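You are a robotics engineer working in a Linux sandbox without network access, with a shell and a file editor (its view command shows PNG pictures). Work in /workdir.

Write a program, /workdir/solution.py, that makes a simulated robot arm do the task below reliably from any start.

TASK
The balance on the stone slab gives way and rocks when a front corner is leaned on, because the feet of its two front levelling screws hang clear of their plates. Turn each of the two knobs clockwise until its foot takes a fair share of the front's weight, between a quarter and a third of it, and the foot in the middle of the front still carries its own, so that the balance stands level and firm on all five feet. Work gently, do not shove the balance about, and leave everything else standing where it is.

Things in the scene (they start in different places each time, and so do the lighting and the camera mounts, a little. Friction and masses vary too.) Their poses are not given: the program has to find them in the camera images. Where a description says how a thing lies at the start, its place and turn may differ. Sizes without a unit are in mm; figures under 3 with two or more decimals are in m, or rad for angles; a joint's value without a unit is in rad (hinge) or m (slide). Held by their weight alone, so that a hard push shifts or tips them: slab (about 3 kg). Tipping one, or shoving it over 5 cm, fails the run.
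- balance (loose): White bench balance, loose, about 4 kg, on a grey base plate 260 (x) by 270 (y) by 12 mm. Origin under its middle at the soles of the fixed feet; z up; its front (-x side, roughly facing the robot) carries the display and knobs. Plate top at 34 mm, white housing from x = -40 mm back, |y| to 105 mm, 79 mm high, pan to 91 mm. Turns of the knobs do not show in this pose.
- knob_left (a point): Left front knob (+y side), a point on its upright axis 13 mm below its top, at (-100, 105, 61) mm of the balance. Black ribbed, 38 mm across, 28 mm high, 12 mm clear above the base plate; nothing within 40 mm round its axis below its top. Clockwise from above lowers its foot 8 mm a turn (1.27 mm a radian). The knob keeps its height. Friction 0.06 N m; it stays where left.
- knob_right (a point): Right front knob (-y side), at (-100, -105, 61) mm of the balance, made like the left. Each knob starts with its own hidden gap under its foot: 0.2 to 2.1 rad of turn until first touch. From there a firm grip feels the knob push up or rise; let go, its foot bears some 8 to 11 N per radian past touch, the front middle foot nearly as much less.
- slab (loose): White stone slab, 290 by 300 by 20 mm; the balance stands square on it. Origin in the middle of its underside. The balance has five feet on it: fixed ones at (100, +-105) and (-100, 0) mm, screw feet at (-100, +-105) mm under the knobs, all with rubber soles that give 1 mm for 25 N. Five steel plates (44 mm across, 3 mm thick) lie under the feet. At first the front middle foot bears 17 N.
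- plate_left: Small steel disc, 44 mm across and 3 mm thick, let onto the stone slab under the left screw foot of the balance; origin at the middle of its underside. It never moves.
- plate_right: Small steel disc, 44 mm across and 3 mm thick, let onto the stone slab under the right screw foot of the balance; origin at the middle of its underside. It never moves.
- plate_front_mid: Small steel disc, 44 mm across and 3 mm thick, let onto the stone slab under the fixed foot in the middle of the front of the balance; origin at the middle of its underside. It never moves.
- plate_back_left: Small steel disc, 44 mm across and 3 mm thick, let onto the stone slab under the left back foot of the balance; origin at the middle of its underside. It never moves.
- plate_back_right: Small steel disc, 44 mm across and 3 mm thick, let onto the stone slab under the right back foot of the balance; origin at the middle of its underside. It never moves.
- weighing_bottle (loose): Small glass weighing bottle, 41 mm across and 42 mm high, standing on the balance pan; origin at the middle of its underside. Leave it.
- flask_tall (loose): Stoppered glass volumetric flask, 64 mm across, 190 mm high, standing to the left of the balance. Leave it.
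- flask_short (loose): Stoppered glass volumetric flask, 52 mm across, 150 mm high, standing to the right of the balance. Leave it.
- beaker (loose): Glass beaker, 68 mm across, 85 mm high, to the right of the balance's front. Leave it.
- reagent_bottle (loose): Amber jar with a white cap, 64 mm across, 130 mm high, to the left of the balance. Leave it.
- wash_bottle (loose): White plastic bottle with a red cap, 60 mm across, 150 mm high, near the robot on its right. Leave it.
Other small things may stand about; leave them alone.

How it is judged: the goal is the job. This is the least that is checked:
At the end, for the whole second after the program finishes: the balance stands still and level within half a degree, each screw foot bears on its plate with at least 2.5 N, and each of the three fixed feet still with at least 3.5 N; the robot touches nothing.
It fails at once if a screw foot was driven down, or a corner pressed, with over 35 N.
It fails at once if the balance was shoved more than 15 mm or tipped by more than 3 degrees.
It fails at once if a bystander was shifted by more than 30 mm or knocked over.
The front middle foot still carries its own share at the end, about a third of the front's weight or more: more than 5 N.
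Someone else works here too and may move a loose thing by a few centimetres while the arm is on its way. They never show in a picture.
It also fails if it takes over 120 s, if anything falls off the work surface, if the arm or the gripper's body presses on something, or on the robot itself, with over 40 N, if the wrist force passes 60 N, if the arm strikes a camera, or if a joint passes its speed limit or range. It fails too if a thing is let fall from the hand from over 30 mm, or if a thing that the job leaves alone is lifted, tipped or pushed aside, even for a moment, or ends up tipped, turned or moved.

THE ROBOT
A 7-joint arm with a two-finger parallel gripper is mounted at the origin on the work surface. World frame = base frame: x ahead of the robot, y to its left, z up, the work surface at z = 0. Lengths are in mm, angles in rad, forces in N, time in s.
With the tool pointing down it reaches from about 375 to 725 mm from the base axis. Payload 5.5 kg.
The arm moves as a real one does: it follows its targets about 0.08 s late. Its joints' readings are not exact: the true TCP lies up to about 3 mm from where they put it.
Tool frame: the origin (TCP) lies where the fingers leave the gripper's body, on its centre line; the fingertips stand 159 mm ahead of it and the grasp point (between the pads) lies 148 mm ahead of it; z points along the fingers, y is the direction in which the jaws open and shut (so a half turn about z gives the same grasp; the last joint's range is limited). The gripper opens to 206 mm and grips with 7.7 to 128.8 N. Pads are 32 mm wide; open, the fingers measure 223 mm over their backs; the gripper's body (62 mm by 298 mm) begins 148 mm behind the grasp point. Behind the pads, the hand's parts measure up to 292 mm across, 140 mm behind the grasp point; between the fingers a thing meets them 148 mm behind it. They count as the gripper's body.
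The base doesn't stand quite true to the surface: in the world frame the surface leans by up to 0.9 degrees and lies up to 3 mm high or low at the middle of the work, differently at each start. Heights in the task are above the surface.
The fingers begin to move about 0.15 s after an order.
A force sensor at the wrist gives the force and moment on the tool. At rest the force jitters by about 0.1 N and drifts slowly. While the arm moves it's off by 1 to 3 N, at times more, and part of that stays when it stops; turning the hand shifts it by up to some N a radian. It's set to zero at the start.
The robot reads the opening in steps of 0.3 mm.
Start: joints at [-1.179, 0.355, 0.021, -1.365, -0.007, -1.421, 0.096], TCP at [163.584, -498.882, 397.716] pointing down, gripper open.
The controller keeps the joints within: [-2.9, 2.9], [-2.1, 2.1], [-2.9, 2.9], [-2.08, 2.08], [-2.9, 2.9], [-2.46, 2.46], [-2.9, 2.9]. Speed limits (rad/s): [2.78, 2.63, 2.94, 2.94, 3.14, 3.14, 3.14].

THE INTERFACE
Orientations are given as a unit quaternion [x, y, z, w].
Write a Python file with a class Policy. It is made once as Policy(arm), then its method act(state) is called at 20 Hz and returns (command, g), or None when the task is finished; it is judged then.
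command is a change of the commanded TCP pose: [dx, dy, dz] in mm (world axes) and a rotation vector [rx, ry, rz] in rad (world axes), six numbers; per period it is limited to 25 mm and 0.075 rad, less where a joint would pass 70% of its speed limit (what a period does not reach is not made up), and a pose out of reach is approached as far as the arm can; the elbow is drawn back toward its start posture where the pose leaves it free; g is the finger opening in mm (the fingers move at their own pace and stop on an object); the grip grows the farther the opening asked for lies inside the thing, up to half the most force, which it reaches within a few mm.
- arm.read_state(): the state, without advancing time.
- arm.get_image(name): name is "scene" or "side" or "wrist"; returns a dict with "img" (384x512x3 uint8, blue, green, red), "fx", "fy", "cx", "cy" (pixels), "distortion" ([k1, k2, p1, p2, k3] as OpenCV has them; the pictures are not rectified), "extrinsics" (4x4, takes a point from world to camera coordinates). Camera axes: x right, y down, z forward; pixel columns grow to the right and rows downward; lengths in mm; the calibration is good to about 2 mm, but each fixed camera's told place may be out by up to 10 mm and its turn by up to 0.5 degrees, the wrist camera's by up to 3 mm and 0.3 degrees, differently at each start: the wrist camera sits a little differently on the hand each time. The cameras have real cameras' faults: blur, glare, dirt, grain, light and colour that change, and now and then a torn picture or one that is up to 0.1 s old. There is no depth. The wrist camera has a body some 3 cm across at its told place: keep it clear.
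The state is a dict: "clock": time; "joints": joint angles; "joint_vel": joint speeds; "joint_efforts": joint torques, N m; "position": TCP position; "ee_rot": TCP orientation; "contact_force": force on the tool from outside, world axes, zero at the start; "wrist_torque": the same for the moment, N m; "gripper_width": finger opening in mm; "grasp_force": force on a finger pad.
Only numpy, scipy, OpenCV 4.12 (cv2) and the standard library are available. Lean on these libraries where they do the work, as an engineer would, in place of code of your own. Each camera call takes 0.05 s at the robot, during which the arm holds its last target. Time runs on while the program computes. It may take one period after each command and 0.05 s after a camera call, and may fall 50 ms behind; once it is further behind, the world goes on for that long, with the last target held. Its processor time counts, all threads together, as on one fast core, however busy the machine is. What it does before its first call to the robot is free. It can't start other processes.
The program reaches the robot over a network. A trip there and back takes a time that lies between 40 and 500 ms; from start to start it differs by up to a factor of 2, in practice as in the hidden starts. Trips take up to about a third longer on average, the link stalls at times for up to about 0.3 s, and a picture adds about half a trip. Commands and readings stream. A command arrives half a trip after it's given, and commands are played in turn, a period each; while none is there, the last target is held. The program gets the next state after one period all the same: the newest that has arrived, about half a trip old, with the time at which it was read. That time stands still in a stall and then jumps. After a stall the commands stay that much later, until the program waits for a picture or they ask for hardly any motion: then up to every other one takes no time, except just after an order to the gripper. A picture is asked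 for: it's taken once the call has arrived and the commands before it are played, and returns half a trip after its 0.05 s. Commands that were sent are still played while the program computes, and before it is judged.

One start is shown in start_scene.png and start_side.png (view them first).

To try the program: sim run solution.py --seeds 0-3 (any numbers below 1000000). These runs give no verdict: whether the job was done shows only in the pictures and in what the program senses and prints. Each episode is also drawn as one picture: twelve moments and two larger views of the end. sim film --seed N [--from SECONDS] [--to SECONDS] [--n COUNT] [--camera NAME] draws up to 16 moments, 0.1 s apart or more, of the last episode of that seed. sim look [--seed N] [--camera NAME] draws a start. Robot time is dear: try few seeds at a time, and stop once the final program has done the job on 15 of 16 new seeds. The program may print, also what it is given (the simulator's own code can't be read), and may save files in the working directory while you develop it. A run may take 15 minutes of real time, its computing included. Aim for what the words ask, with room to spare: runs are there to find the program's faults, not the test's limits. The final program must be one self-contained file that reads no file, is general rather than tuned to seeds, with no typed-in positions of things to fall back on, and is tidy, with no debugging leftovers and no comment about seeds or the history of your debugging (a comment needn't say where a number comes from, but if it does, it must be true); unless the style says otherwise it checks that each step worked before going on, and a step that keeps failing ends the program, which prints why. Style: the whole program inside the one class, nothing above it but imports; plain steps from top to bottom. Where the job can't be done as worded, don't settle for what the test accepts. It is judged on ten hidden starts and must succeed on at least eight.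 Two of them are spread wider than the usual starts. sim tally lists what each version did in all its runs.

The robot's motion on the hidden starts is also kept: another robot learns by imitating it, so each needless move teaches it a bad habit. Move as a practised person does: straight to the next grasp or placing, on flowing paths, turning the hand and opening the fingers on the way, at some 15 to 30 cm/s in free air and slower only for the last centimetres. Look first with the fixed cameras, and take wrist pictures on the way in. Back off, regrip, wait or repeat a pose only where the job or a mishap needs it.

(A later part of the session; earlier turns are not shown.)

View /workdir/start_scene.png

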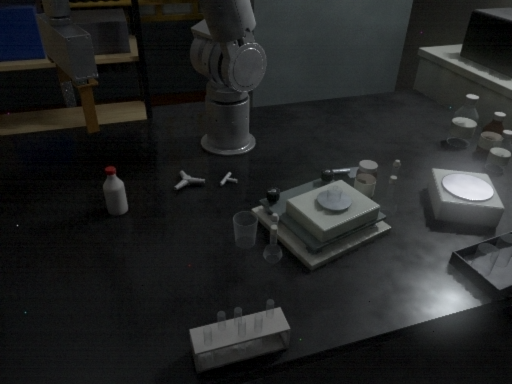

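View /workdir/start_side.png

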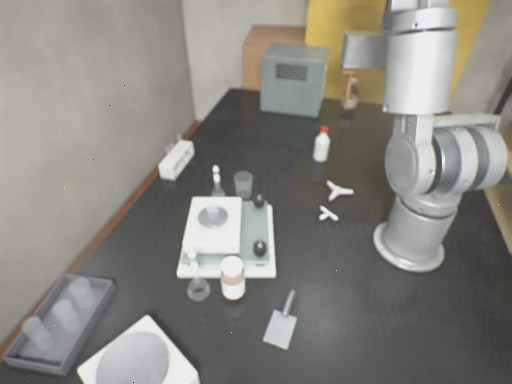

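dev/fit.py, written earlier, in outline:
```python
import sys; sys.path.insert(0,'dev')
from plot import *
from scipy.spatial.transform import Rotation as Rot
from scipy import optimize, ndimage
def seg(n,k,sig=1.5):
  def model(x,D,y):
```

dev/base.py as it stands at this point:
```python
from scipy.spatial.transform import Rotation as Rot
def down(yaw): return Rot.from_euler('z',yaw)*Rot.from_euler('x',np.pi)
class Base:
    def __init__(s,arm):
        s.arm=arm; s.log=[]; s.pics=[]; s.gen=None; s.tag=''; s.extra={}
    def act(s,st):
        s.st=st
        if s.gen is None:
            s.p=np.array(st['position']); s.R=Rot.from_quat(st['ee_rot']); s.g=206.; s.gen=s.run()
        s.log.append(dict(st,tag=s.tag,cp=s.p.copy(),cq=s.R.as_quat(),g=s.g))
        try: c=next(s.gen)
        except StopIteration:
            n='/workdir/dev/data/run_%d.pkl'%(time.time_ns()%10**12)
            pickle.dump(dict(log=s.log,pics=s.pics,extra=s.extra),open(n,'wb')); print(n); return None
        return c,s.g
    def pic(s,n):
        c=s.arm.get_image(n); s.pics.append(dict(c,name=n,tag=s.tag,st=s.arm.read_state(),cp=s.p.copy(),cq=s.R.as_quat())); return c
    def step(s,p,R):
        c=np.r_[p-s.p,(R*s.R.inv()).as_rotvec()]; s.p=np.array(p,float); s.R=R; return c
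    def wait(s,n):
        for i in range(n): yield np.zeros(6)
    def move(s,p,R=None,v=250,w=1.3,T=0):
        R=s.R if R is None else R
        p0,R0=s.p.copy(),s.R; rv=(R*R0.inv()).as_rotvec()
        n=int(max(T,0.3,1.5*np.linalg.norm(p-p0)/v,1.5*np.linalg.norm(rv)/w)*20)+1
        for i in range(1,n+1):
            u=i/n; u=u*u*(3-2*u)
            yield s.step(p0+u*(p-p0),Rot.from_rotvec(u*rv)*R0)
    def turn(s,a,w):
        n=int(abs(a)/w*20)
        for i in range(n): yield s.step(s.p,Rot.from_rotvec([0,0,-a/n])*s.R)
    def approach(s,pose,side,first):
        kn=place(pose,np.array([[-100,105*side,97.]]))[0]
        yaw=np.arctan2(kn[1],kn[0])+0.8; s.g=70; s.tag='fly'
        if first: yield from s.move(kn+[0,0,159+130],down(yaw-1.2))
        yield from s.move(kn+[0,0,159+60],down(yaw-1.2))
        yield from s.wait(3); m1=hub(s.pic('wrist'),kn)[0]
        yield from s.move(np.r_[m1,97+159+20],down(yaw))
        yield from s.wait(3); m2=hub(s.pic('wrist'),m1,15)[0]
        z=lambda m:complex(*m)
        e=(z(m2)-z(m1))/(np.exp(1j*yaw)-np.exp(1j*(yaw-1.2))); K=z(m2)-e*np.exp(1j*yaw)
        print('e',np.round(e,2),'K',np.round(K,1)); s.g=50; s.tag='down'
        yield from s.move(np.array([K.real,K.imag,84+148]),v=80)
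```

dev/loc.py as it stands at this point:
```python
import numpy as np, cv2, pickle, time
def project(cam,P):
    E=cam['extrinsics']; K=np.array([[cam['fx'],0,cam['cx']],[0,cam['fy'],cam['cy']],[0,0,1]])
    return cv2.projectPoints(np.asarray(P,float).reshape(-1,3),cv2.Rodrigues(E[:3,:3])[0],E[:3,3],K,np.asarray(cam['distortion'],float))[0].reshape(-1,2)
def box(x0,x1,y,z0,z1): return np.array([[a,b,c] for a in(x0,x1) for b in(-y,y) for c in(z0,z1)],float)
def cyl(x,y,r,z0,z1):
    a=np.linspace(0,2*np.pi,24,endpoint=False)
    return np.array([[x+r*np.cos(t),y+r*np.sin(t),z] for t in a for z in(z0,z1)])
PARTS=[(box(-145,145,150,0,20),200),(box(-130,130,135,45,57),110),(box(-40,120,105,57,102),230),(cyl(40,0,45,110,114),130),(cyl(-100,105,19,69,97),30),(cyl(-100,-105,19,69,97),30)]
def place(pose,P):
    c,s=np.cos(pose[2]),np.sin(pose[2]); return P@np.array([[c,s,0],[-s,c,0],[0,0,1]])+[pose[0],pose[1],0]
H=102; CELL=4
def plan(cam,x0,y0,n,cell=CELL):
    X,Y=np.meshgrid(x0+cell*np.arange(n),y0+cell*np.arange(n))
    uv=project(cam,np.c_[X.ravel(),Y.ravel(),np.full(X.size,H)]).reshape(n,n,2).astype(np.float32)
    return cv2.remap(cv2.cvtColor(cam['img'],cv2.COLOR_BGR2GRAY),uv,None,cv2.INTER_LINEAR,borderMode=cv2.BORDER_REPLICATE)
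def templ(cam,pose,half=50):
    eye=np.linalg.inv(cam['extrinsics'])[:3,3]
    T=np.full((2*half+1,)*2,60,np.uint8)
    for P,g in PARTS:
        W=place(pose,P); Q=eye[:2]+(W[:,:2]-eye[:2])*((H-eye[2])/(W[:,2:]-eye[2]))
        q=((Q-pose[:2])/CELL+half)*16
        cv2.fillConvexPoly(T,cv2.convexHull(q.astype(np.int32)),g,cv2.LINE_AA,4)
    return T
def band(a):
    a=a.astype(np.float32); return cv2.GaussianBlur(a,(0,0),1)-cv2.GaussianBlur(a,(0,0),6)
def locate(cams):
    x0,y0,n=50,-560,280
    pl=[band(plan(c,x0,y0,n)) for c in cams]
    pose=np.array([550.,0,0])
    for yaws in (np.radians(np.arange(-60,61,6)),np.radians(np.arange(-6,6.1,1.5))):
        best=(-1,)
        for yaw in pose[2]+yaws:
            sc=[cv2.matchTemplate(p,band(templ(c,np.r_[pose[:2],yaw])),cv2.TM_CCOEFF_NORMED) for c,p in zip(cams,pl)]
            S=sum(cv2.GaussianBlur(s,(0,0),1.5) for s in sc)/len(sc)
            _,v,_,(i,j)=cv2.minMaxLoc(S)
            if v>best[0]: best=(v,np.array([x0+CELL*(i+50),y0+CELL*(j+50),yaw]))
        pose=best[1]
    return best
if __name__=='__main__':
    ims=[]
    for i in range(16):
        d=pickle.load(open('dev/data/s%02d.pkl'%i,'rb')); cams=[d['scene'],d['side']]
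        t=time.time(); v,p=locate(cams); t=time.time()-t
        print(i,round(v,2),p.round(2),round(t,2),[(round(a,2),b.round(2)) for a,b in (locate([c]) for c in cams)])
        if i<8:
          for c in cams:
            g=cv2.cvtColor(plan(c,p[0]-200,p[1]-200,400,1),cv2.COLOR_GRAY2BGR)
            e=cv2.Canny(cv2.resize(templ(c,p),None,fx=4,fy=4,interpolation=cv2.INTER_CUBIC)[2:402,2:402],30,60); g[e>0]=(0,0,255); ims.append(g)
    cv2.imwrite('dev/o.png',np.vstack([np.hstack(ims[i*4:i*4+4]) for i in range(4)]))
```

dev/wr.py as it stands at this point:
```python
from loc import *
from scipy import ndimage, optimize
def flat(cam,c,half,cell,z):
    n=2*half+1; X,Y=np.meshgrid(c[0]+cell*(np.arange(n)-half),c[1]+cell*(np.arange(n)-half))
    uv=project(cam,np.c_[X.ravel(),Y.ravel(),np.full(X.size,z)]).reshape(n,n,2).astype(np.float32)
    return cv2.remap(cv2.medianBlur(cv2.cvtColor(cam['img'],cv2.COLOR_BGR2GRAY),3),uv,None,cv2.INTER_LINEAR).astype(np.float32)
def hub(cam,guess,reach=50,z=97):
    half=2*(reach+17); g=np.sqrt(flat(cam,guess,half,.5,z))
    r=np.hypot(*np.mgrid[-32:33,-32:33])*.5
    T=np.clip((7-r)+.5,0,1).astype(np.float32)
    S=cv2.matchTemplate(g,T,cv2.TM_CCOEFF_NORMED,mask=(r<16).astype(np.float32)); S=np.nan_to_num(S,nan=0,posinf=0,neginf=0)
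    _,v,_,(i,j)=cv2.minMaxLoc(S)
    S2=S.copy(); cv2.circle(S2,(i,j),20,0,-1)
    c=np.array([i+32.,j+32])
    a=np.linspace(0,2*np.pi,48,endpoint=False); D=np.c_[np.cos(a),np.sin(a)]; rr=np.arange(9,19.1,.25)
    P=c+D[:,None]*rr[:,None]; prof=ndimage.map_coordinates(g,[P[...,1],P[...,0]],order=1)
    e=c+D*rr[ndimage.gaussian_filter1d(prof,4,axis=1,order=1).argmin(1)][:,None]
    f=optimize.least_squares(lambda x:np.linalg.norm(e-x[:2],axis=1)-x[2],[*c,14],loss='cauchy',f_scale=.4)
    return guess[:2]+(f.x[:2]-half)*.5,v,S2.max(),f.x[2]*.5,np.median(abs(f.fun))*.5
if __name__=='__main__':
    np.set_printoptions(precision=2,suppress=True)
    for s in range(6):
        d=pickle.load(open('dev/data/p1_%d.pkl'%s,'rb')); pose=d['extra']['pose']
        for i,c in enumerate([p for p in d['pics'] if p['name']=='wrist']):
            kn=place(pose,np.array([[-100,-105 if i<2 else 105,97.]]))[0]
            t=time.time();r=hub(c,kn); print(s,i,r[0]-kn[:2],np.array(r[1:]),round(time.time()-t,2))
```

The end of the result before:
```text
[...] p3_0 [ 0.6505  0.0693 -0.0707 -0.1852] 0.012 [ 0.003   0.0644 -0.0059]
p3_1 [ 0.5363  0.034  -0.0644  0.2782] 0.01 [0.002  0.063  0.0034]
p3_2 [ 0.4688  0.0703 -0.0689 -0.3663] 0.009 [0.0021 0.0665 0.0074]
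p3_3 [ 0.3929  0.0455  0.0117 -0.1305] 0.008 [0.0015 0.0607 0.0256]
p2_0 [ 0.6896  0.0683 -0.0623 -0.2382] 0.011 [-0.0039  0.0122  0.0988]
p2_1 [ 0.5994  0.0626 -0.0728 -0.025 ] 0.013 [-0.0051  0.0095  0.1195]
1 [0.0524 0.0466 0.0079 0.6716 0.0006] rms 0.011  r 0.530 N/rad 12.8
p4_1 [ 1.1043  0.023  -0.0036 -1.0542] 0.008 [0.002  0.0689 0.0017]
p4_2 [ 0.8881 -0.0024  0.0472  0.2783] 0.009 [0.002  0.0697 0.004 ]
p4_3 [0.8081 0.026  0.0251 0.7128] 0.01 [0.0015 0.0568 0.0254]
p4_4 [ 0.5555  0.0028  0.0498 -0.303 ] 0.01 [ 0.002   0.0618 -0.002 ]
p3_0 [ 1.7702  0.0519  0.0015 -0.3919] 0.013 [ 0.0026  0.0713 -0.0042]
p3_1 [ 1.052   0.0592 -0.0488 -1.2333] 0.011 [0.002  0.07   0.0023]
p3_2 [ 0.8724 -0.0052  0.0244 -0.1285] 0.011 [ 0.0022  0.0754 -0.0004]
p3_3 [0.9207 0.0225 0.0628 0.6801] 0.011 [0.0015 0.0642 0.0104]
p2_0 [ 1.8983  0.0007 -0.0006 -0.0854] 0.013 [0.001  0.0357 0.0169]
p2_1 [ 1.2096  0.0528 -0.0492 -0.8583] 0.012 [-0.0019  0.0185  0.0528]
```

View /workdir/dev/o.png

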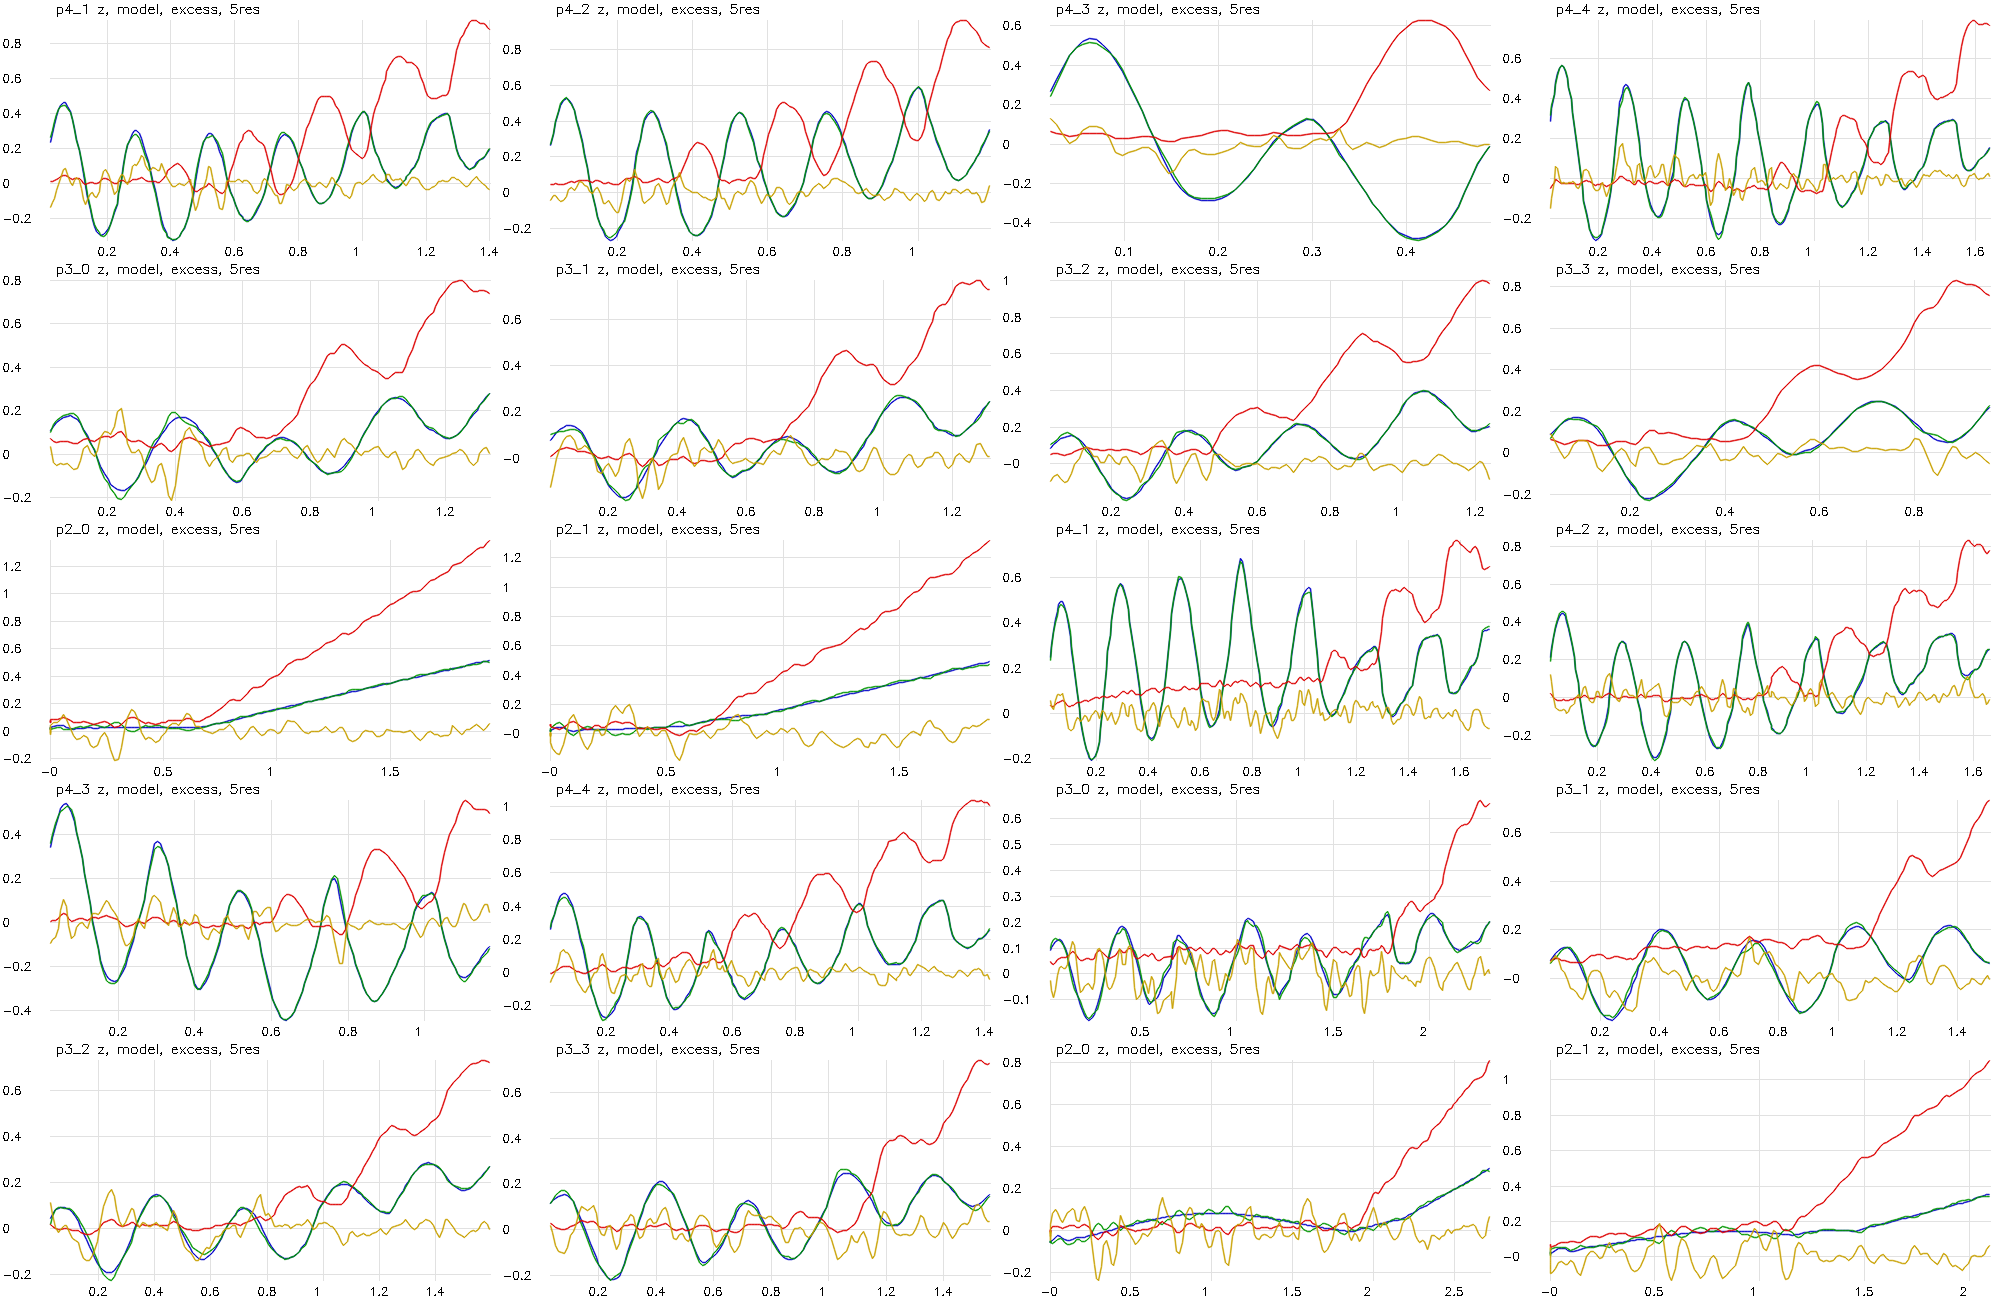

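```bash
cd /workdir; cat > dev/an.py <<'E'
from fit import *
np.set_printoptions(precision=3)
ps=[]
for n in ['p3_0','p3_1','p3_2','p3_3','p4_1','p4_2','p4_3','p4_4']:
  d=load(n); L=d['L']
  R=Rot.from_quat(L['ee_rot']).as_matrix(); G=L['position']+148*R[:,:,2]; C=Rot.from_quat(L['cq']).as_matrix()
  th=-np.unwrap(np.arctan2(R[:,1,0],R[:,0,0])); tc=-np.unwrap(np.arctan2(C[:,1,0],C[:,0,0]))
  for k in '01':
    i0=np.where(L['tag']=='pre'+k)[0][1]; K=L['cp'][i0]-[0,0,148]; B=Rot.from_euler('z',np.arctan2(K[1],K[0])).as_matrix()
    g=np.where((L['grasp_force']>55)&(np.arange(len(th))>i0)&np.array([t.endswith(k) for t in L['tag']]))[0]
    io=np.where(L['tag']=='open'+k)[0][0]
    print(n,k,'pre',(G[g[0]-4]-K)@B,'held',(G[g[3]]-K)@B,(G[g[-3]]-K)@B,'F',L['contact_force'][g].mean(0)@B,'rel',th[g[-1]:g[-1]+2]-tc[io],L['grasp_force'][g[-1]+1].round(1),'lag',np.percentile((tc-th)[g]/(tc[g[5]]-tc[g[4]])*.05,[0,50,100]))
    if k=='1': ps.append(panel([(np.arange(len(g)),(tc-th)[g])],n+' lag'))
grid(ps,3)
E
python3 dev/an.py
```

View /workdir/dev/o.png

```text
p3_0 0 pre [ 0.279 -0.141  0.408] held [0.059 0.039 0.468] [-0.059 -0.249  0.638] F [-5.403  2.436  2.977] rel [0.    0.012] 0.0 lag [0.238 0.247 0.248]
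p3_0 1 pre [ 0.182 -0.179  0.409] held [-0.211  0.163  0.415] [-0.333  0.161  0.529] F [-5.168  4.991  3.006] rel [0.004 0.016] 0.0 lag [0.238 0.427 0.59 ]
p3_1 0 pre [ 0.264 -0.152  0.41 ] held [0.029 0.037 0.454] [-0.205 -0.436  0.622] F [-5.114  1.807  2.941] rel [-0.001  0.009] 0.8 lag [0.354 0.355 0.373]
p3_1 1 pre [ 0.169 -0.184  0.412] held [-0.172  0.115  0.429] [-0.389 -0.144  0.426] F [-5.131  4.417  3.934] rel [-0.001  0.007] 15.3 lag [0.355 0.356 0.373]
p3_2 0 pre [ 0.23  -0.17   0.413] held [-0.037  0.044  0.453] [-0.052 -0.109  0.576] F [-5.274  3.507  4.114] rel [-0.001  0.009] 0.4 lag [0.304 0.306 0.315]
p3_2 1 pre [ 0.137 -0.178  0.412] held [-0.206  0.148  0.389] [-0.108  0.441  0.636] F [-4.823  4.982  3.522] rel [-0.003  0.022] 0.0 lag [0.318 0.34  0.416]
p3_3 0 pre [ 0.274 -0.151  0.415] held [ 0.131 -0.012  0.487] [ 0.217 -0.114  0.613] F [-4.783  2.313  3.421] rel [-0.003  0.007] 15.6 lag [0.313 0.314 0.322]
p3_3 1 pre [ 0.16  -0.184  0.412] held [ 0.097 -0.14   0.513] [ 0.232 -0.136  0.547] F [-2.502  3.398  1.991] rel [0.002 0.014] 0.0 lag [0.229 0.23  0.239]
p4_1 0 pre [ 0.264 -0.138  0.41 ] held [-0.012  0.119  0.597] [-0.242 -0.428  0.571] F [-3.344  5.27   2.256] rel [-0.002  0.006] 2.3 lag [0.354 0.356 0.374]
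p4_1 1 pre [ 0.167 -0.169  0.413] held [-0.163  0.091  0.6  ] [-0.424 -0.296  0.746] F [-3.295  5.792  1.567] rel [-0.001  0.006] 1.2 lag [0.354 0.357 0.374]
p4_2 0 pre [ 0.226 -0.154  0.412] held [-0.032  0.07   0.603] [-0.048 -0.056  0.693] F [-2.819  5.469  2.097] rel [-0.001  0.006] 0.7 lag [0.304 0.306 0.316]
p4_2 1 pre [ 0.138 -0.166  0.413] held [-0.153  0.033  0.585] [-0.066  0.292  0.649] F [-3.699  5.746  3.143] rel [0.    0.009] 0.0 lag [0.313 0.324 0.483]
p4_3 0 pre [ 0.273 -0.136  0.415] held [0.142 0.007 0.646] [ 0.173 -0.124  0.375] F [-2.014  3.825  2.782] rel [-0.002  0.005] 15.6 lag [0.311 0.313 0.32 ]
p4_3 1 pre [ 0.162 -0.171  0.414] held [ 0.093 -0.19   0.721] [ 0.245 -0.018  0.288] F [-1.95   4.06   3.296] rel [0.003 0.01 ] 0.0 lag [0.228 0.23  0.239]
p4_4 0 pre [ 0.252 -0.142  0.411] held [ 0.288 -0.158  0.667] [-0.118 -0.817  0.563] F [ 2.509 -4.487  0.823] rel [-0.001  0.005] 15.2 lag [0.253 0.255 0.265]
p4_4 1 pre [ 0.208 -0.159  0.411] held [ 0.111 -0.176  0.644] [-0.16  -0.994  0.653] F [-0.77  -4.208  3.546] rel [0.002 0.009] 0.0 lag [0.253 0.255 0.448]
```

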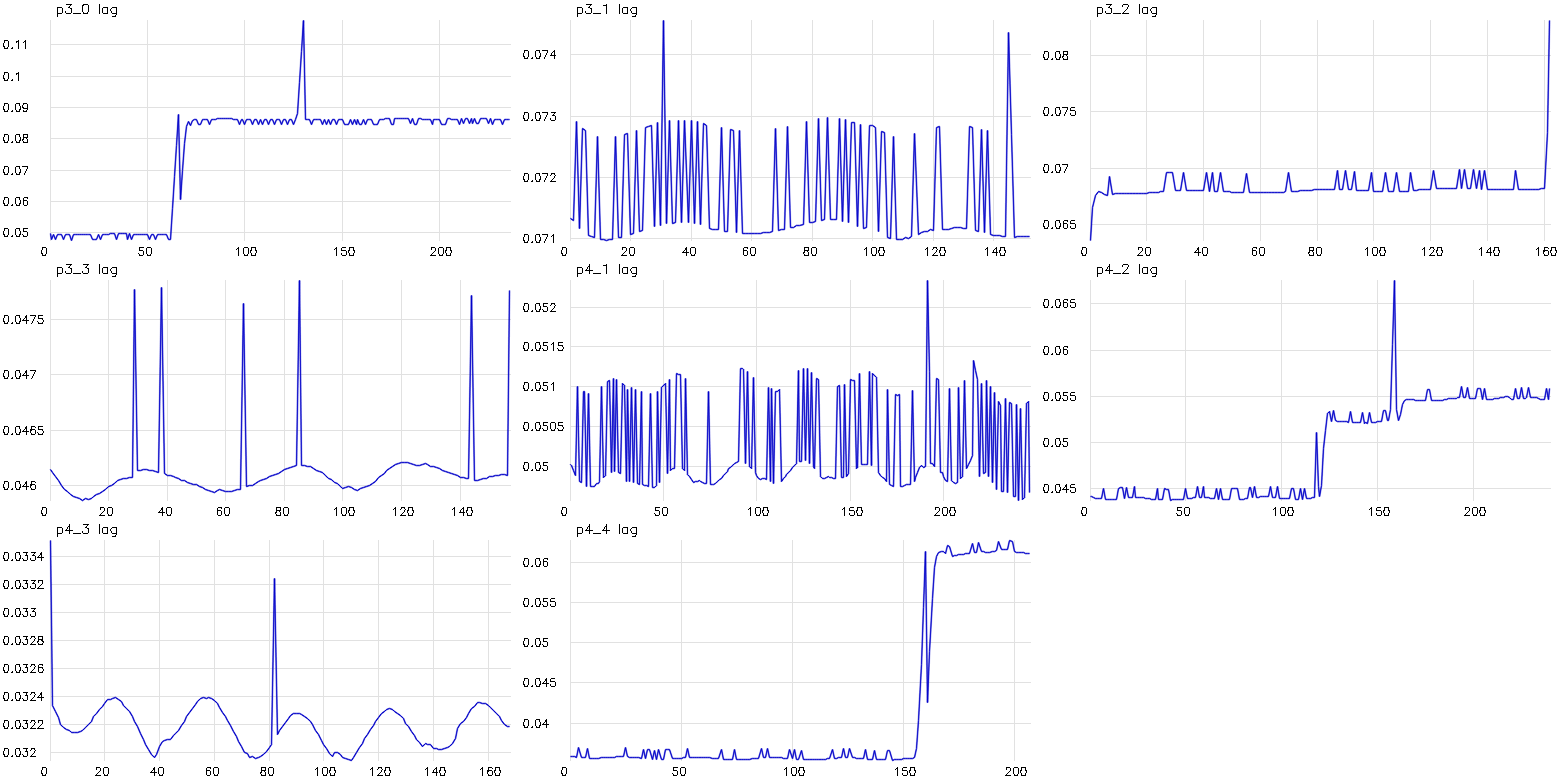

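```bash
cd /workdir; cat > solution.py <<'E'
import cv2
import numpy as np
from scipy import ndimage, optimize
from scipy.spatial.transform import Rotation


class Policy:
    """Screws the two front feet of the balance down until each bears its share.

    The fixed cameras find the balance and the wrist camera each knob's hub. The
    knob is then turned at a steady rate while its rise and the wrist force tell
    where the foot touched, and is let go a known angle past that touch.

    The hand takes and leaves a knob while it is turning: when a turn stops the
    elbow swings back, and that would jolt a knob still held.

    Units are mm, rad, N and s. Yaw counts anticlockwise from above.
    """

    PERIOD = 0.05
    TRIES = 3

    # The balance, in its own frame but with heights above the work surface.
    KNOB_X, KNOB_Y, KNOB_TOP = -100.0, 105.0, 97.0
    KNOB_WIDTH, HUB_RADIUS = 38.0, 7.0
    HOUSING_TOP = 102.0

    # The balance as a body on springs.
    PITCH = 1.27                # mm of foot travel per radian of the knob
    CORNER_GIVE = 0.057         # mm/N at a knob, standing on the three fixed feet
    CROSS_GIVE = 0.02           # mm/N at one knob for a force at the other
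    SOLE_GIVE = 0.042           # mm/N of a screw foot
    GRIP_GIVE = 0.008           # mm/N between the knob and the arm's readings
    SWAY_GIVE = 0.009           # mm/N of corner height for a sideways force on its knob
    FRONT_WEIGHT = 17.0
    SHARE = 0.295               # of the front's weight for each screw foot
    LOAD_TOLERANCE = 0.6
    LONGEST_TURN = 2.75         # widest gap plus the turn past touch, with a margin

    # The hand.
    FINGERTIPS, GRASP_POINT = 159.0, 148.0
    GRIP_DEPTH = 13.0           # grasp point below the knob's top
    LOOK_OPENING, CLEAR_OPENING, GRIP_OPENING = 80.0, 50.0, 33.0
    HIGH_LOOK, LOW_LOOK = 80.0, 30.0    # fingertips above the knob's top
    WIND = 0.9                  # hand wound back from the radial, to leave room for the turn
    TURN_RATE = 0.25
    FORCE_LIMIT = 18.0

    def __init__(self, arm):
        self.arm = arm
        self.program = self.steps()
        self.position = self.yaw = None     # commanded pose of the TCP, tool pointing down
        self.opening = self.LOOK_OPENING
        self.readings = []
        self.camera_error = None            # sideways error of the wrist camera, at yaw 0

    def act(self, state):
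        self.note(state)
        try:
            return next(self.program), self.opening
        except StopIteration:
            return None
        except RuntimeError as reason:
            print(f"Stopped: {reason}")
            return None

    # ------------------------------------------------------------------ the job

    def steps(self):
        # 1. Find the balance with the fixed cameras.
        self.find_balance()

        # 2. The right foot first. It gets a little extra, which the left foot takes off it again.
        share = self.SHARE * self.FRONT_WEIGHT
        relief = self.CROSS_GIVE / (self.CORNER_GIVE + self.SOLE_GIVE)
        yield from self.set_foot("right", -1, share * (1 + relief), self.CORNER_GIVE)

        # 3. Then the left foot, whose corner is a little stiffer now that the right one bears.
        yield from self.set_foot("left", 1, share, self.CORNER_GIVE - relief * self.CROSS_GIVE)

        # 4. Lift the hand clear.
        yield from self.lift_clear()
        print("Both screw feet are set.")

    def set_foot(self, name, side, load, give):
        """Turn one knob until its foot bears `load`; `give` is its corner's compliance."""
        stiffness = self.PITCH / (give + self.SOLE_GIVE)
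        remaining = None
        for _ in range(self.TRIES):
            knob = yield from self.reach_over(name, side)
            remaining, mishap = yield from self.turn_knob(knob, side, give, load / stiffness, remaining)
            if remaining is not None:
                borne = load - stiffness * remaining
                if abs(borne - load) < self.LOAD_TOLERANCE:
                    print(f"The {name} foot bears about {borne:.1f} N (aim {load:.1f} N).")
                    return
                mishap = mishap or f"its foot bears about {borne:.1f} N, not {load:.1f} N"
            print(f"The {name} knob is not set: {mishap}.")
        yield from self.lift_clear()
        raise RuntimeError(f"the {name} knob could not be set: {mishap}")

    def reach_over(self, name, side):
        """Bring the wound-back hand over a knob, looking on the way in; return the knob's axis.

        The first approach looks twice, with the hand turned in between. The
        camera's error turns with the hand and the knob does not, which parts the two.
        """
        for _ in range(self.TRIES + 1):
            knob = self.knob_place(side)
            yaw = np.arctan2(knob[1], knob[0]) + self.WIND
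            if self.camera_error is None:
                early_yaw = yaw - 1.2
                early = yield from self.look_from(knob, self.HIGH_LOOK, early_yaw)
                seen = None if early is None else (yield from self.look_from(early, self.LOW_LOOK, yaw))
                if seen is not None:
                    error = np.linalg.solve(self.spin(yaw) - self.spin(early_yaw), seen - early)
                    if np.linalg.norm(error) < 7:
                        self.camera_error = error
            else:
                seen = yield from self.look_from(knob, self.LOW_LOOK, yaw)

            if seen is None:
                print(f"The {name} knob is not where it was expected; looking for the balance again.")
                self.find_balance()
                continue
            if self.camera_error is not None:
                seen = seen - self.spin(yaw) @ self.camera_error
            self.balance_place = self.balance_place + seen - knob
            if self.camera_error is not None and np.linalg.norm(seen - self.position[:2]) < 20:
                return seen
            print(f"The {name} knob has moved; following it.")
        raise RuntimeError(f"the wrist camera could not place the {name} knob")

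    def turn_knob(self, knob, side, give, past_touch, remaining):
        """Take the knob, turn it and let go, all in one steady turn of the hand.

        It is turned to `past_touch` beyond the foot's first touch, or by `remaining`
        if an earlier grip has found that. Returns the turn still lacking (None while
        the touch is unknown) and what went wrong, if anything.
        """
        step = np.copysign(self.TURN_RATE * self.PERIOD, 1 if remaining is None else remaining)

        # Sink around the knob, and let the joints settle into the turn.
        start = self.position
        path = np.r_[knob, self.KNOB_TOP - self.GRIP_DEPTH + self.GRASP_POINT] - start
        self.opening = self.CLEAR_OPENING
        for i in range(1, 33):
            if np.linalg.norm(self.readings[-1]["force"]) > self.FORCE_LIMIT:
                return remaining, "a finger met something on the way down"
            yield self.order(start + path * self.ease(i / np.array([9, 9, 24])), self.yaw - step)

        # Close and keep turning, yielding to sideways force, until the angle is reached.
        first = len(self.readings)
        axis, closed_yaw, mishap = self.position, self.yaw, None
        sideways, drift = np.zeros(2), np.zeros(2)
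        while True:
            if self.opening > self.KNOB_WIDTH:
                closed_yaw = self.yaw - 2 * step
            self.opening = max(self.opening - 1.5, self.GRIP_OPENING)
            turned = closed_yaw - self.yaw
            grip = self.grip_record(first)
            goal = remaining
            if grip is not None:
                force = grip["force"][-3:].mean(axis=0)
                sideways += 0.25 * (force[:2] - sideways)
                drift += 0.001 * sideways
                if np.linalg.norm(force) > self.FORCE_LIMIT:
                    mishap = "it pushed back too hard"
                touch = self.touch_turn(grip, side, give) if remaining is None else None
                if touch is not None:
                    goal = closed_yaw - grip["yaw"] + touch + past_touch
            reading = self.readings[-1]
            if abs(turned) > 0.3 and not (reading["held"] and abs(reading["width"] - self.KNOB_WIDTH) < 4):
                mishap = "the fingers did not hold it"
            if turned > self.LONGEST_TURN:
                mishap = "its foot was not felt to touch"
            if mishap or (goal is not None and (goal - turned) / step < 1):
                break
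            yield self.order(axis + np.r_[drift + 0.04 * sideways, 0], self.yaw - step)

        # Let go in mid-turn, and see that the fingers are off before leaving.
        self.opening = self.CLEAR_OPENING
        for i in range(40):
            yield self.order(self.position, self.yaw - step)
            if i >= 4 and self.readings[-1]["width"] > self.KNOB_WIDTH + 1:
                break
        else:
            raise RuntimeError("the fingers did not open")
        if turned > self.LONGEST_TURN:
            yield from self.lift_clear()
            raise RuntimeError("a knob was turned beyond the widest gap without being set")

        # Judge the result from the whole grip.
        grip = self.grip_record(first)
        if grip is None:
            return remaining, mishap or "the fingers did not hold it"
        turned = grip["turn"][-1] + step / 2
        if remaining is not None:
            return remaining - turned, mishap
        touch = self.touch_turn(grip, side, give)
        if touch is None:
            return None, mishap or "its foot was not felt to touch"
        return touch + past_touch - turned, mishap

    # ------------------------------------------------------------------ feeling

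    def note(self, state):
        """Keep what the later steps need of each new state."""
        tool = Rotation.from_quat(state["ee_rot"]).as_matrix()
        yaw = np.arctan2(tool[1, 0], tool[0, 0])
        if self.position is None:
            self.position, self.yaw = np.array(state["position"], float), yaw
        if self.readings and state["clock"] <= self.readings[-1]["clock"]:
            return
        self.readings.append({
            "clock": state["clock"],
            "yaw": np.unwrap([self.yaw, yaw])[1],
            "height": state["position"][2] + self.GRASP_POINT * tool[2, 2],
            "force": np.array(state["contact_force"], float),
            "width": state["gripper_width"],
            "held": state["grasp_force"] > 30,
        })

    def grip_record(self, first):
        """Clockwise turn, rise and force since the fingers took hold; None if they have not."""
        held = [i for i in range(first, len(self.readings)) if self.readings[i]["held"]]
        if not held:
            return None
        taken = held[0]
        zero = np.mean([r["force"] for r in self.readings[taken - 9:taken - 2]], axis=0)
        rows = [self.readings[i] for i in held]
        return {
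            "yaw": rows[0]["yaw"],
            "turn": rows[0]["yaw"] - np.array([r["yaw"] for r in rows]),
            "rise": np.array([r["height"] for r in rows]) - self.readings[taken - 1]["height"],
            "force": np.array([r["force"] for r in rows]) - zero,
        }

    def touch_turn(self, grip, side, give):
        """The turn at which the foot would touch were the knob let go; None if not felt yet.

        The wrist force tells how far the hand itself moves the corner. Any rise
        beyond that is the foot's doing, apart from a slow drift of the arm's readings.
        """
        settled = slice(2, None)
        turn, rise = grip["turn"][settled], grip["rise"][settled]
        if len(turn) < 8:
            return None
        force = ndimage.gaussian_filter1d(grip["force"][settled], 1, axis=0, mode="nearest")
        along, across = (force[:, :2] @ self.spin(self.balance_yaw)).T
        by_hand = -give * force[:, 2] + self.SWAY_GIVE * (side * across - along)
        by_foot = rise + self.GRIP_GIVE * force[:, 2] - by_hand

        touches = np.arange(-0.1, turn[-1] + 0.3, 0.005)
        loads = np.maximum(0, self.PITCH * (turn - touches[:, None]) - by_hand) / (give + self.SOLE_GIVE)
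        misfit = np.c_[by_foot - give * loads, np.zeros((len(touches), 3))].T
        # The last three rows hold the drift's offset, slope and bend near zero.
        drift = np.r_[np.vander(turn, 3, increasing=True), np.diag([1.0, 0.6, 1.2])]
        cost = np.linalg.lstsq(drift, misfit, rcond=None)[1]
        best = cost.argmin()
        return touches[best] if loads[best, -3:].mean() > 1.0 else None

    # ------------------------------------------------------------------- moving

    def order(self, position, yaw):
        """The command that takes the commanded pose to the one given."""
        command = np.r_[position - self.position, 0, 0, yaw - self.yaw]
        self.position, self.yaw = position, yaw
        return command

    def glide(self, place, clearance, yaw):
        """Move round the base to `clearance` above knob height; a low hand starts by rising."""
        start = np.r_[np.hypot(*self.position[:2]), np.arctan2(self.position[1], self.position[0]),
                      self.position[2], self.yaw]
        goal = np.r_[np.hypot(*place), np.arctan2(place[1], place[0]),
                     self.KNOB_TOP + self.FINGERTIPS + clearance, yaw]
        length = np.linalg.norm((goal - start)[:3] * [1, start[0], 1])
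        low = start[2] < self.KNOB_TOP + self.FINGERTIPS + 10
        delay = 8 if low else 0
        count = int(np.ceil(max(12, delay + length / 250 / self.PERIOD, abs(yaw - self.yaw) / 0.048)))
        for i in range(1, count + 1):
            across = (i - delay) / (count - delay)
            fractions = np.array([across, across, i / 12 if low else i / count, i / count])
            radius, bearing, height, heading = start + (goal - start) * self.ease(fractions)
            if i > delay:
                self.opening = self.LOOK_OPENING
            yield self.order(np.array([radius * np.cos(bearing), radius * np.sin(bearing), height]), heading)

    def lift_clear(self):
        yield from self.glide(self.position[:2], self.LOW_LOOK, self.yaw)

    @staticmethod
    def ease(fraction):
        u = np.clip(fraction, 0, 1)
        return u * u * (3 - 2 * u)

    @staticmethod
    def spin(angle):
        return np.array([[np.cos(angle), -np.sin(angle)], [np.sin(angle), np.cos(angle)]])

    # ------------------------------------------------------------------- seeing

    def knob_place(self, side):
        return self.balance_place + self.spin(self.balance_yaw) @ [self.KNOB_X, side * self.KNOB_Y]

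    def find_balance(self):
        """Match a sketch of the balance to both fixed cameras' views, seen from above."""
        cell, half, sketch_half = 4.0, 140, 50
        middle = np.array([600.0, 0.0])     # of the searched area, which spans the arm's reach ahead
        for _ in range(self.TRIES):
            pictures = [self.arm.get_image(name) for name in ("scene", "side")]
            views = [self.edges(self.top_view(p, middle, self.HOUSING_TOP, half, cell)) for p in pictures]
            place, yaw = middle, 0.0
            for offsets in (np.arange(-60, 61, 6), np.arange(-6, 6.1, 1.5)):
                matches = []
                for angle in yaw + np.radians(offsets):
                    scores = [cv2.matchTemplate(view, self.edges(self.sketch(p, place, angle, sketch_half, cell)),
                                                cv2.TM_CCOEFF_NORMED) for p, view in zip(pictures, views)]
                    _, score, _, peak = cv2.minMaxLoc(cv2.GaussianBlur(np.mean(scores, axis=0), (0, 0), 1.5))
                    matches.append((score, middle + cell * (np.array(peak) + sketch_half - half), angle))
                score, place, yaw = max(matches, key=lambda match: match[0])
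            if score > 0.22:
                self.balance_place, self.balance_yaw = place, yaw
                return
        raise RuntimeError("the fixed cameras do not show the balance")

    def sketch(self, picture, place, yaw, half, cell):
        """The balance in flat greys, as `top_view` would show it at the housing's height."""
        def box(front, back, side):
            return np.array([[front, -side], [front, side], [back, side], [back, -side]], float)

        def disc(x, y, radius):
            angles = np.linspace(0, 2 * np.pi, 24, endpoint=False)
            return np.c_[x + radius * np.cos(angles), y + radius * np.sin(angles)]

        parts = [  # outline, bottom and top, grey
            (box(-145, 145, 150), (0, 20), 200),                    # slab
            (box(-130, 130, 135), (45, 57), 110),                   # base plate
            (box(-40, 120, 105), (57, self.HOUSING_TOP), 230),      # housing
            (disc(40, 0, 45), (110, 114), 130),                     # pan
        ] + [(disc(self.KNOB_X, y, self.KNOB_WIDTH / 2), (69, self.KNOB_TOP), 30)
             for y in (self.KNOB_Y, -self.KNOB_Y)]
        eye = np.linalg.inv(picture["extrinsics"])[:3, 3] - np.r_[place, 0]
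        image = np.full((2 * half + 1, 2 * half + 1), 60, np.uint8)
        for outline, heights, grey in parts:
            rays = outline @ self.spin(yaw).T - eye[:2]
            points = np.vstack([eye[:2] + rays * (eye[2] - self.HOUSING_TOP) / (eye[2] - z) for z in heights])
            hull = cv2.convexHull(((points / cell + half) * 16).astype(np.int32))
            cv2.fillConvexPoly(image, hull, grey, cv2.LINE_AA, shift=4)
        return image.astype(np.float32)

    def look_from(self, place, clearance, yaw):
        """Glide over `place` and return where the wrist camera sees a knob's hub, or None."""
        yield from self.glide(place, clearance, yaw)
        for _ in range(2):
            yield self.order(self.position, self.yaw)
        for _ in range(2):
            hub = self.find_hub(self.arm.get_image("wrist"), place)
            if hub is not None:
                return hub
        return None

    def find_hub(self, picture, place):
        """The centre of the bright hub on a black knob near `place`, or None."""
        half, margin = 80, 16               # cells of 1 mm
        view = np.sqrt(self.top_view(picture, place, self.KNOB_TOP, half, 1.0))
        radii = np.hypot(*np.mgrid[-margin:margin + 1, -margin:margin + 1])
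        pattern = np.clip(self.HUB_RADIUS + 0.5 - radii, 0, 1).astype(np.float32)
        scores = cv2.matchTemplate(view, pattern, cv2.TM_CCOEFF_NORMED, mask=np.float32(radii < margin))
        scores = np.nan_to_num(scores, posinf=0, neginf=0)

        angles = np.linspace(0, 2 * np.pi, 48, endpoint=False)
        rays = np.c_[np.cos(angles), np.sin(angles)]
        reach = self.HUB_RADIUS + np.arange(-3, 3.01, 0.1)
        for _ in range(3):
            _, score, _, peak = cv2.minMaxLoc(scores)
            if score < 0.6:
                break
            cv2.circle(scores, peak, margin, 0, -1)
            # Accept a candidate only if its rim is a clean circle of the hub's size.
            centre = np.array(peak, float) + margin
            profiles = ndimage.map_coordinates(view, (centre + reach[:, None, None] * rays).T[::-1], order=3)
            rim = centre + rays * reach[ndimage.gaussian_filter1d(profiles, 5, order=1).argmin(axis=1), None]
            circle = optimize.least_squares(lambda c: np.linalg.norm(rim - c[:2], axis=1) - c[2],
                                            np.r_[centre, self.HUB_RADIUS], loss="cauchy", f_scale=0.2)
            if abs(circle.x[2] - self.HUB_RADIUS) < 0.8 and np.median(abs(circle.fun)) < 0.3:
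                return place + circle.x[:2] - half
        return None

    @staticmethod
    def top_view(picture, place, height, half, cell):
        """A grey picture of the level plane at `height` about `place`; columns along x, rows along y."""
        ticks = cell * np.arange(-half, half + 1)
        x, y = np.meshgrid(place[0] + ticks, place[1] + ticks)
        points = np.c_[x.ravel(), y.ravel(), np.full(x.size, height)]
        extrinsics = np.asarray(picture["extrinsics"], float)
        lens = np.array([[picture["fx"], 0, picture["cx"]], [0, picture["fy"], picture["cy"]], [0, 0, 1]])
        pixels = cv2.projectPoints(points, cv2.Rodrigues(extrinsics[:3, :3])[0], extrinsics[:3, 3],
                                   lens, np.asarray(picture["distortion"], float))[0]
        grey = cv2.medianBlur(cv2.cvtColor(picture["img"], cv2.COLOR_BGR2GRAY), 3).astype(np.float32)
        return cv2.remap(grey, pixels.reshape(*x.shape, 2).astype(np.float32), None, cv2.INTER_LINEAR,
                         borderMode=cv2.BORDER_REPLICATE)

    @staticmethod
    def edges(image):
        return cv2.GaussianBlur(image, (0, 0), 1) - cv2.GaussianBlur(image, (0, 0), 6)
E
cat > dev/wrap_log.py <<'E'

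import pickle, time
Real=Policy
class Cam:
    def __init__(s,arm,pics): s.arm=arm; s.pics=pics
    def get_image(s,n):
        c=s.arm.get_image(n); s.pics.append(dict(c,name=n)); return c
    def read_state(s): return s.arm.read_state()
class Logged(Real):
    def __init__(s,arm):
        s.pics=[]; s.log=[]; s.tag=''; s.extra={'fits':[]}; super().__init__(Cam(arm,s.pics))
    def act(s,st):
        r=super().act(st)
        s.log.append(dict(st,tag=s.tag,cp=s.position.copy(),cyaw=s.yaw,g=s.opening))
        if r is None:
            s.extra['pose']=np.r_[s.balance_place,s.balance_yaw]
            n='/workdir/dev/data/run_%d.pkl'%(time.time_ns()%10**12)
            pickle.dump(dict(log=s.log,pics=s.pics,extra=s.extra),open(n,'wb')); print(n)
        return r
    def find_balance(s):
        super().find_balance(); s.extra.setdefault('pose0',np.r_[s.balance_place,s.balance_yaw])
    def turn_knob(s,knob,side,give,past,rem):
        s.tag='turn%d'%(side>0); first=len(s.readings)
        r=yield from super().turn_knob(knob,side,give,past,rem)
        g=s.grip_record(first); s.tag=''
        if g is not None:
            print('  knob',knob.round(1),'shift',(s.balance_place-s.extra['pose0'][:2]).round(0),'e',s.camera_error.round(1),'turned %.3f'%g['turn'][-1],'rem',r,'Fmax',abs(g['force']).max(0).round(1))
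            s.extra['fits'].append((g,side,give,past))
        return r
Policy=Logged
E
cat > dev/w.sh <<'E'
#!/bin/bash
# w.sh name seeds [extra wrapper]
cd /workdir
cat solution.py dev/wrap_log.py $3 > dev/$1.py
sim run dev/$1.py --seeds $2 > dev/$1.txt; grep -v -e drawn -e run_ -e printed: dev/$1.txt | sed 's/(forces smoothed.*limit)//'
python3 - $1 <<'P'
import re,os,sys
t=open('dev/%s.txt'%sys.argv[1]).read()
for blk in re.split(r'(?m)^seed ',t)[1:]:
    m=re.search(r'/workdir/dev/data/run_\d+.pkl',blk)
    if m: os.rename(m.group(0),'dev/data/%s_%s.pkl'%(sys.argv[1],blk.split(':')[0]))
P
E
chmod +x dev/w.sh
python3 - <<'E'
import sys,pickle,time,numpy as np; sys.path[:0]=['.','dev']
from solution import Policy
from loc import place
class A:
    def get_image(s,n): return d[n]
P=Policy(A())
for i in range(16):
    d=pickle.load(open('dev/data/s%02d.pkl'%i,'rb')); t=time.time(); P.find_balance(); print(i,P.balance_place,round(P.balance_yaw,2),round(time.time()-t,2))
for s in range(6):
    d=pickle.load(open('dev/data/p1_%d.pkl'%s,'rb')); pose=d['extra']['pose']; o=[]
    for i,c in enumerate([p for p in d['pics'] if p['name']=='wrist']):
        kn=place(pose,np.array([[-100,-105 if i<2 else 105,97.]]))[0,:2]
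        t=time.time();r=P.find_hub(c,kn); o.append(None if r is None else (r-kn).round(2))
    print(s,*o,round(time.time()-t,3))
E
```

```text
0 [576. -68.] -0.05 0.41
1 [600.   0.] 0.24 0.28
2 [596.   8.] -0.31 0.29
3 [548. -72.] -0.24 0.29
4 [604. -76.] -0.6 0.28
5 [592. -12.] -0.13 0.28
6 [552.  32.] -0.03 0.28
7 [564. 192.] 0.0 0.28
8 [536.  92.] 0.21 0.29
9 [ 556. -104.] 0.0 0.28
10 [ 608. -144.] -0.39 0.29
11 [576.  92.] 0.03 0.29
12 [540. 204.] 0.31 0.29
13 [600. -12.] 0.03 0.29
14 [ 564. -108.] 0.37 0.3
15 [616.  56.] -0.03 0.28
0 [  1.46 -11.06] [  1.55 -11.16] [  6.3  -12.38] [  6.35 -12.36] [  6.15 -12.28] [ 6.57 -9.8 ] 0.042
1 [-5.45  1.8 ] [-5.26  1.96] [-9.18 -0.37] [-9.35 -0.03] [-9.32 -0.09] [-6.   -1.92] 0.041
2 [-12.96  -8.08] [-12.94  -7.9 ] [ -6.5  -10.66] [ -6.58 -10.46] [ -6.57 -10.5 ] [-8.03 -8.76] 0.04
3 [-8.51  1.29] [-8.27  1.36] [-6.79  0.64] [-6.68  0.9 ] [-6.64  0.8 ] [-8.57 -2.21] 0.044
4 [7.18 6.75] [7.33 6.67] [15.81  0.95] [15.94  1.12] [15.89  1.31] [13.13 -2.53] 0.041
5 [-5.41  1.01] [-5.31  1.16] [-5.79  1.73] [-5.81  1.84] [-5.78  1.7 ] [-10.63  -4.59] 0.041
```

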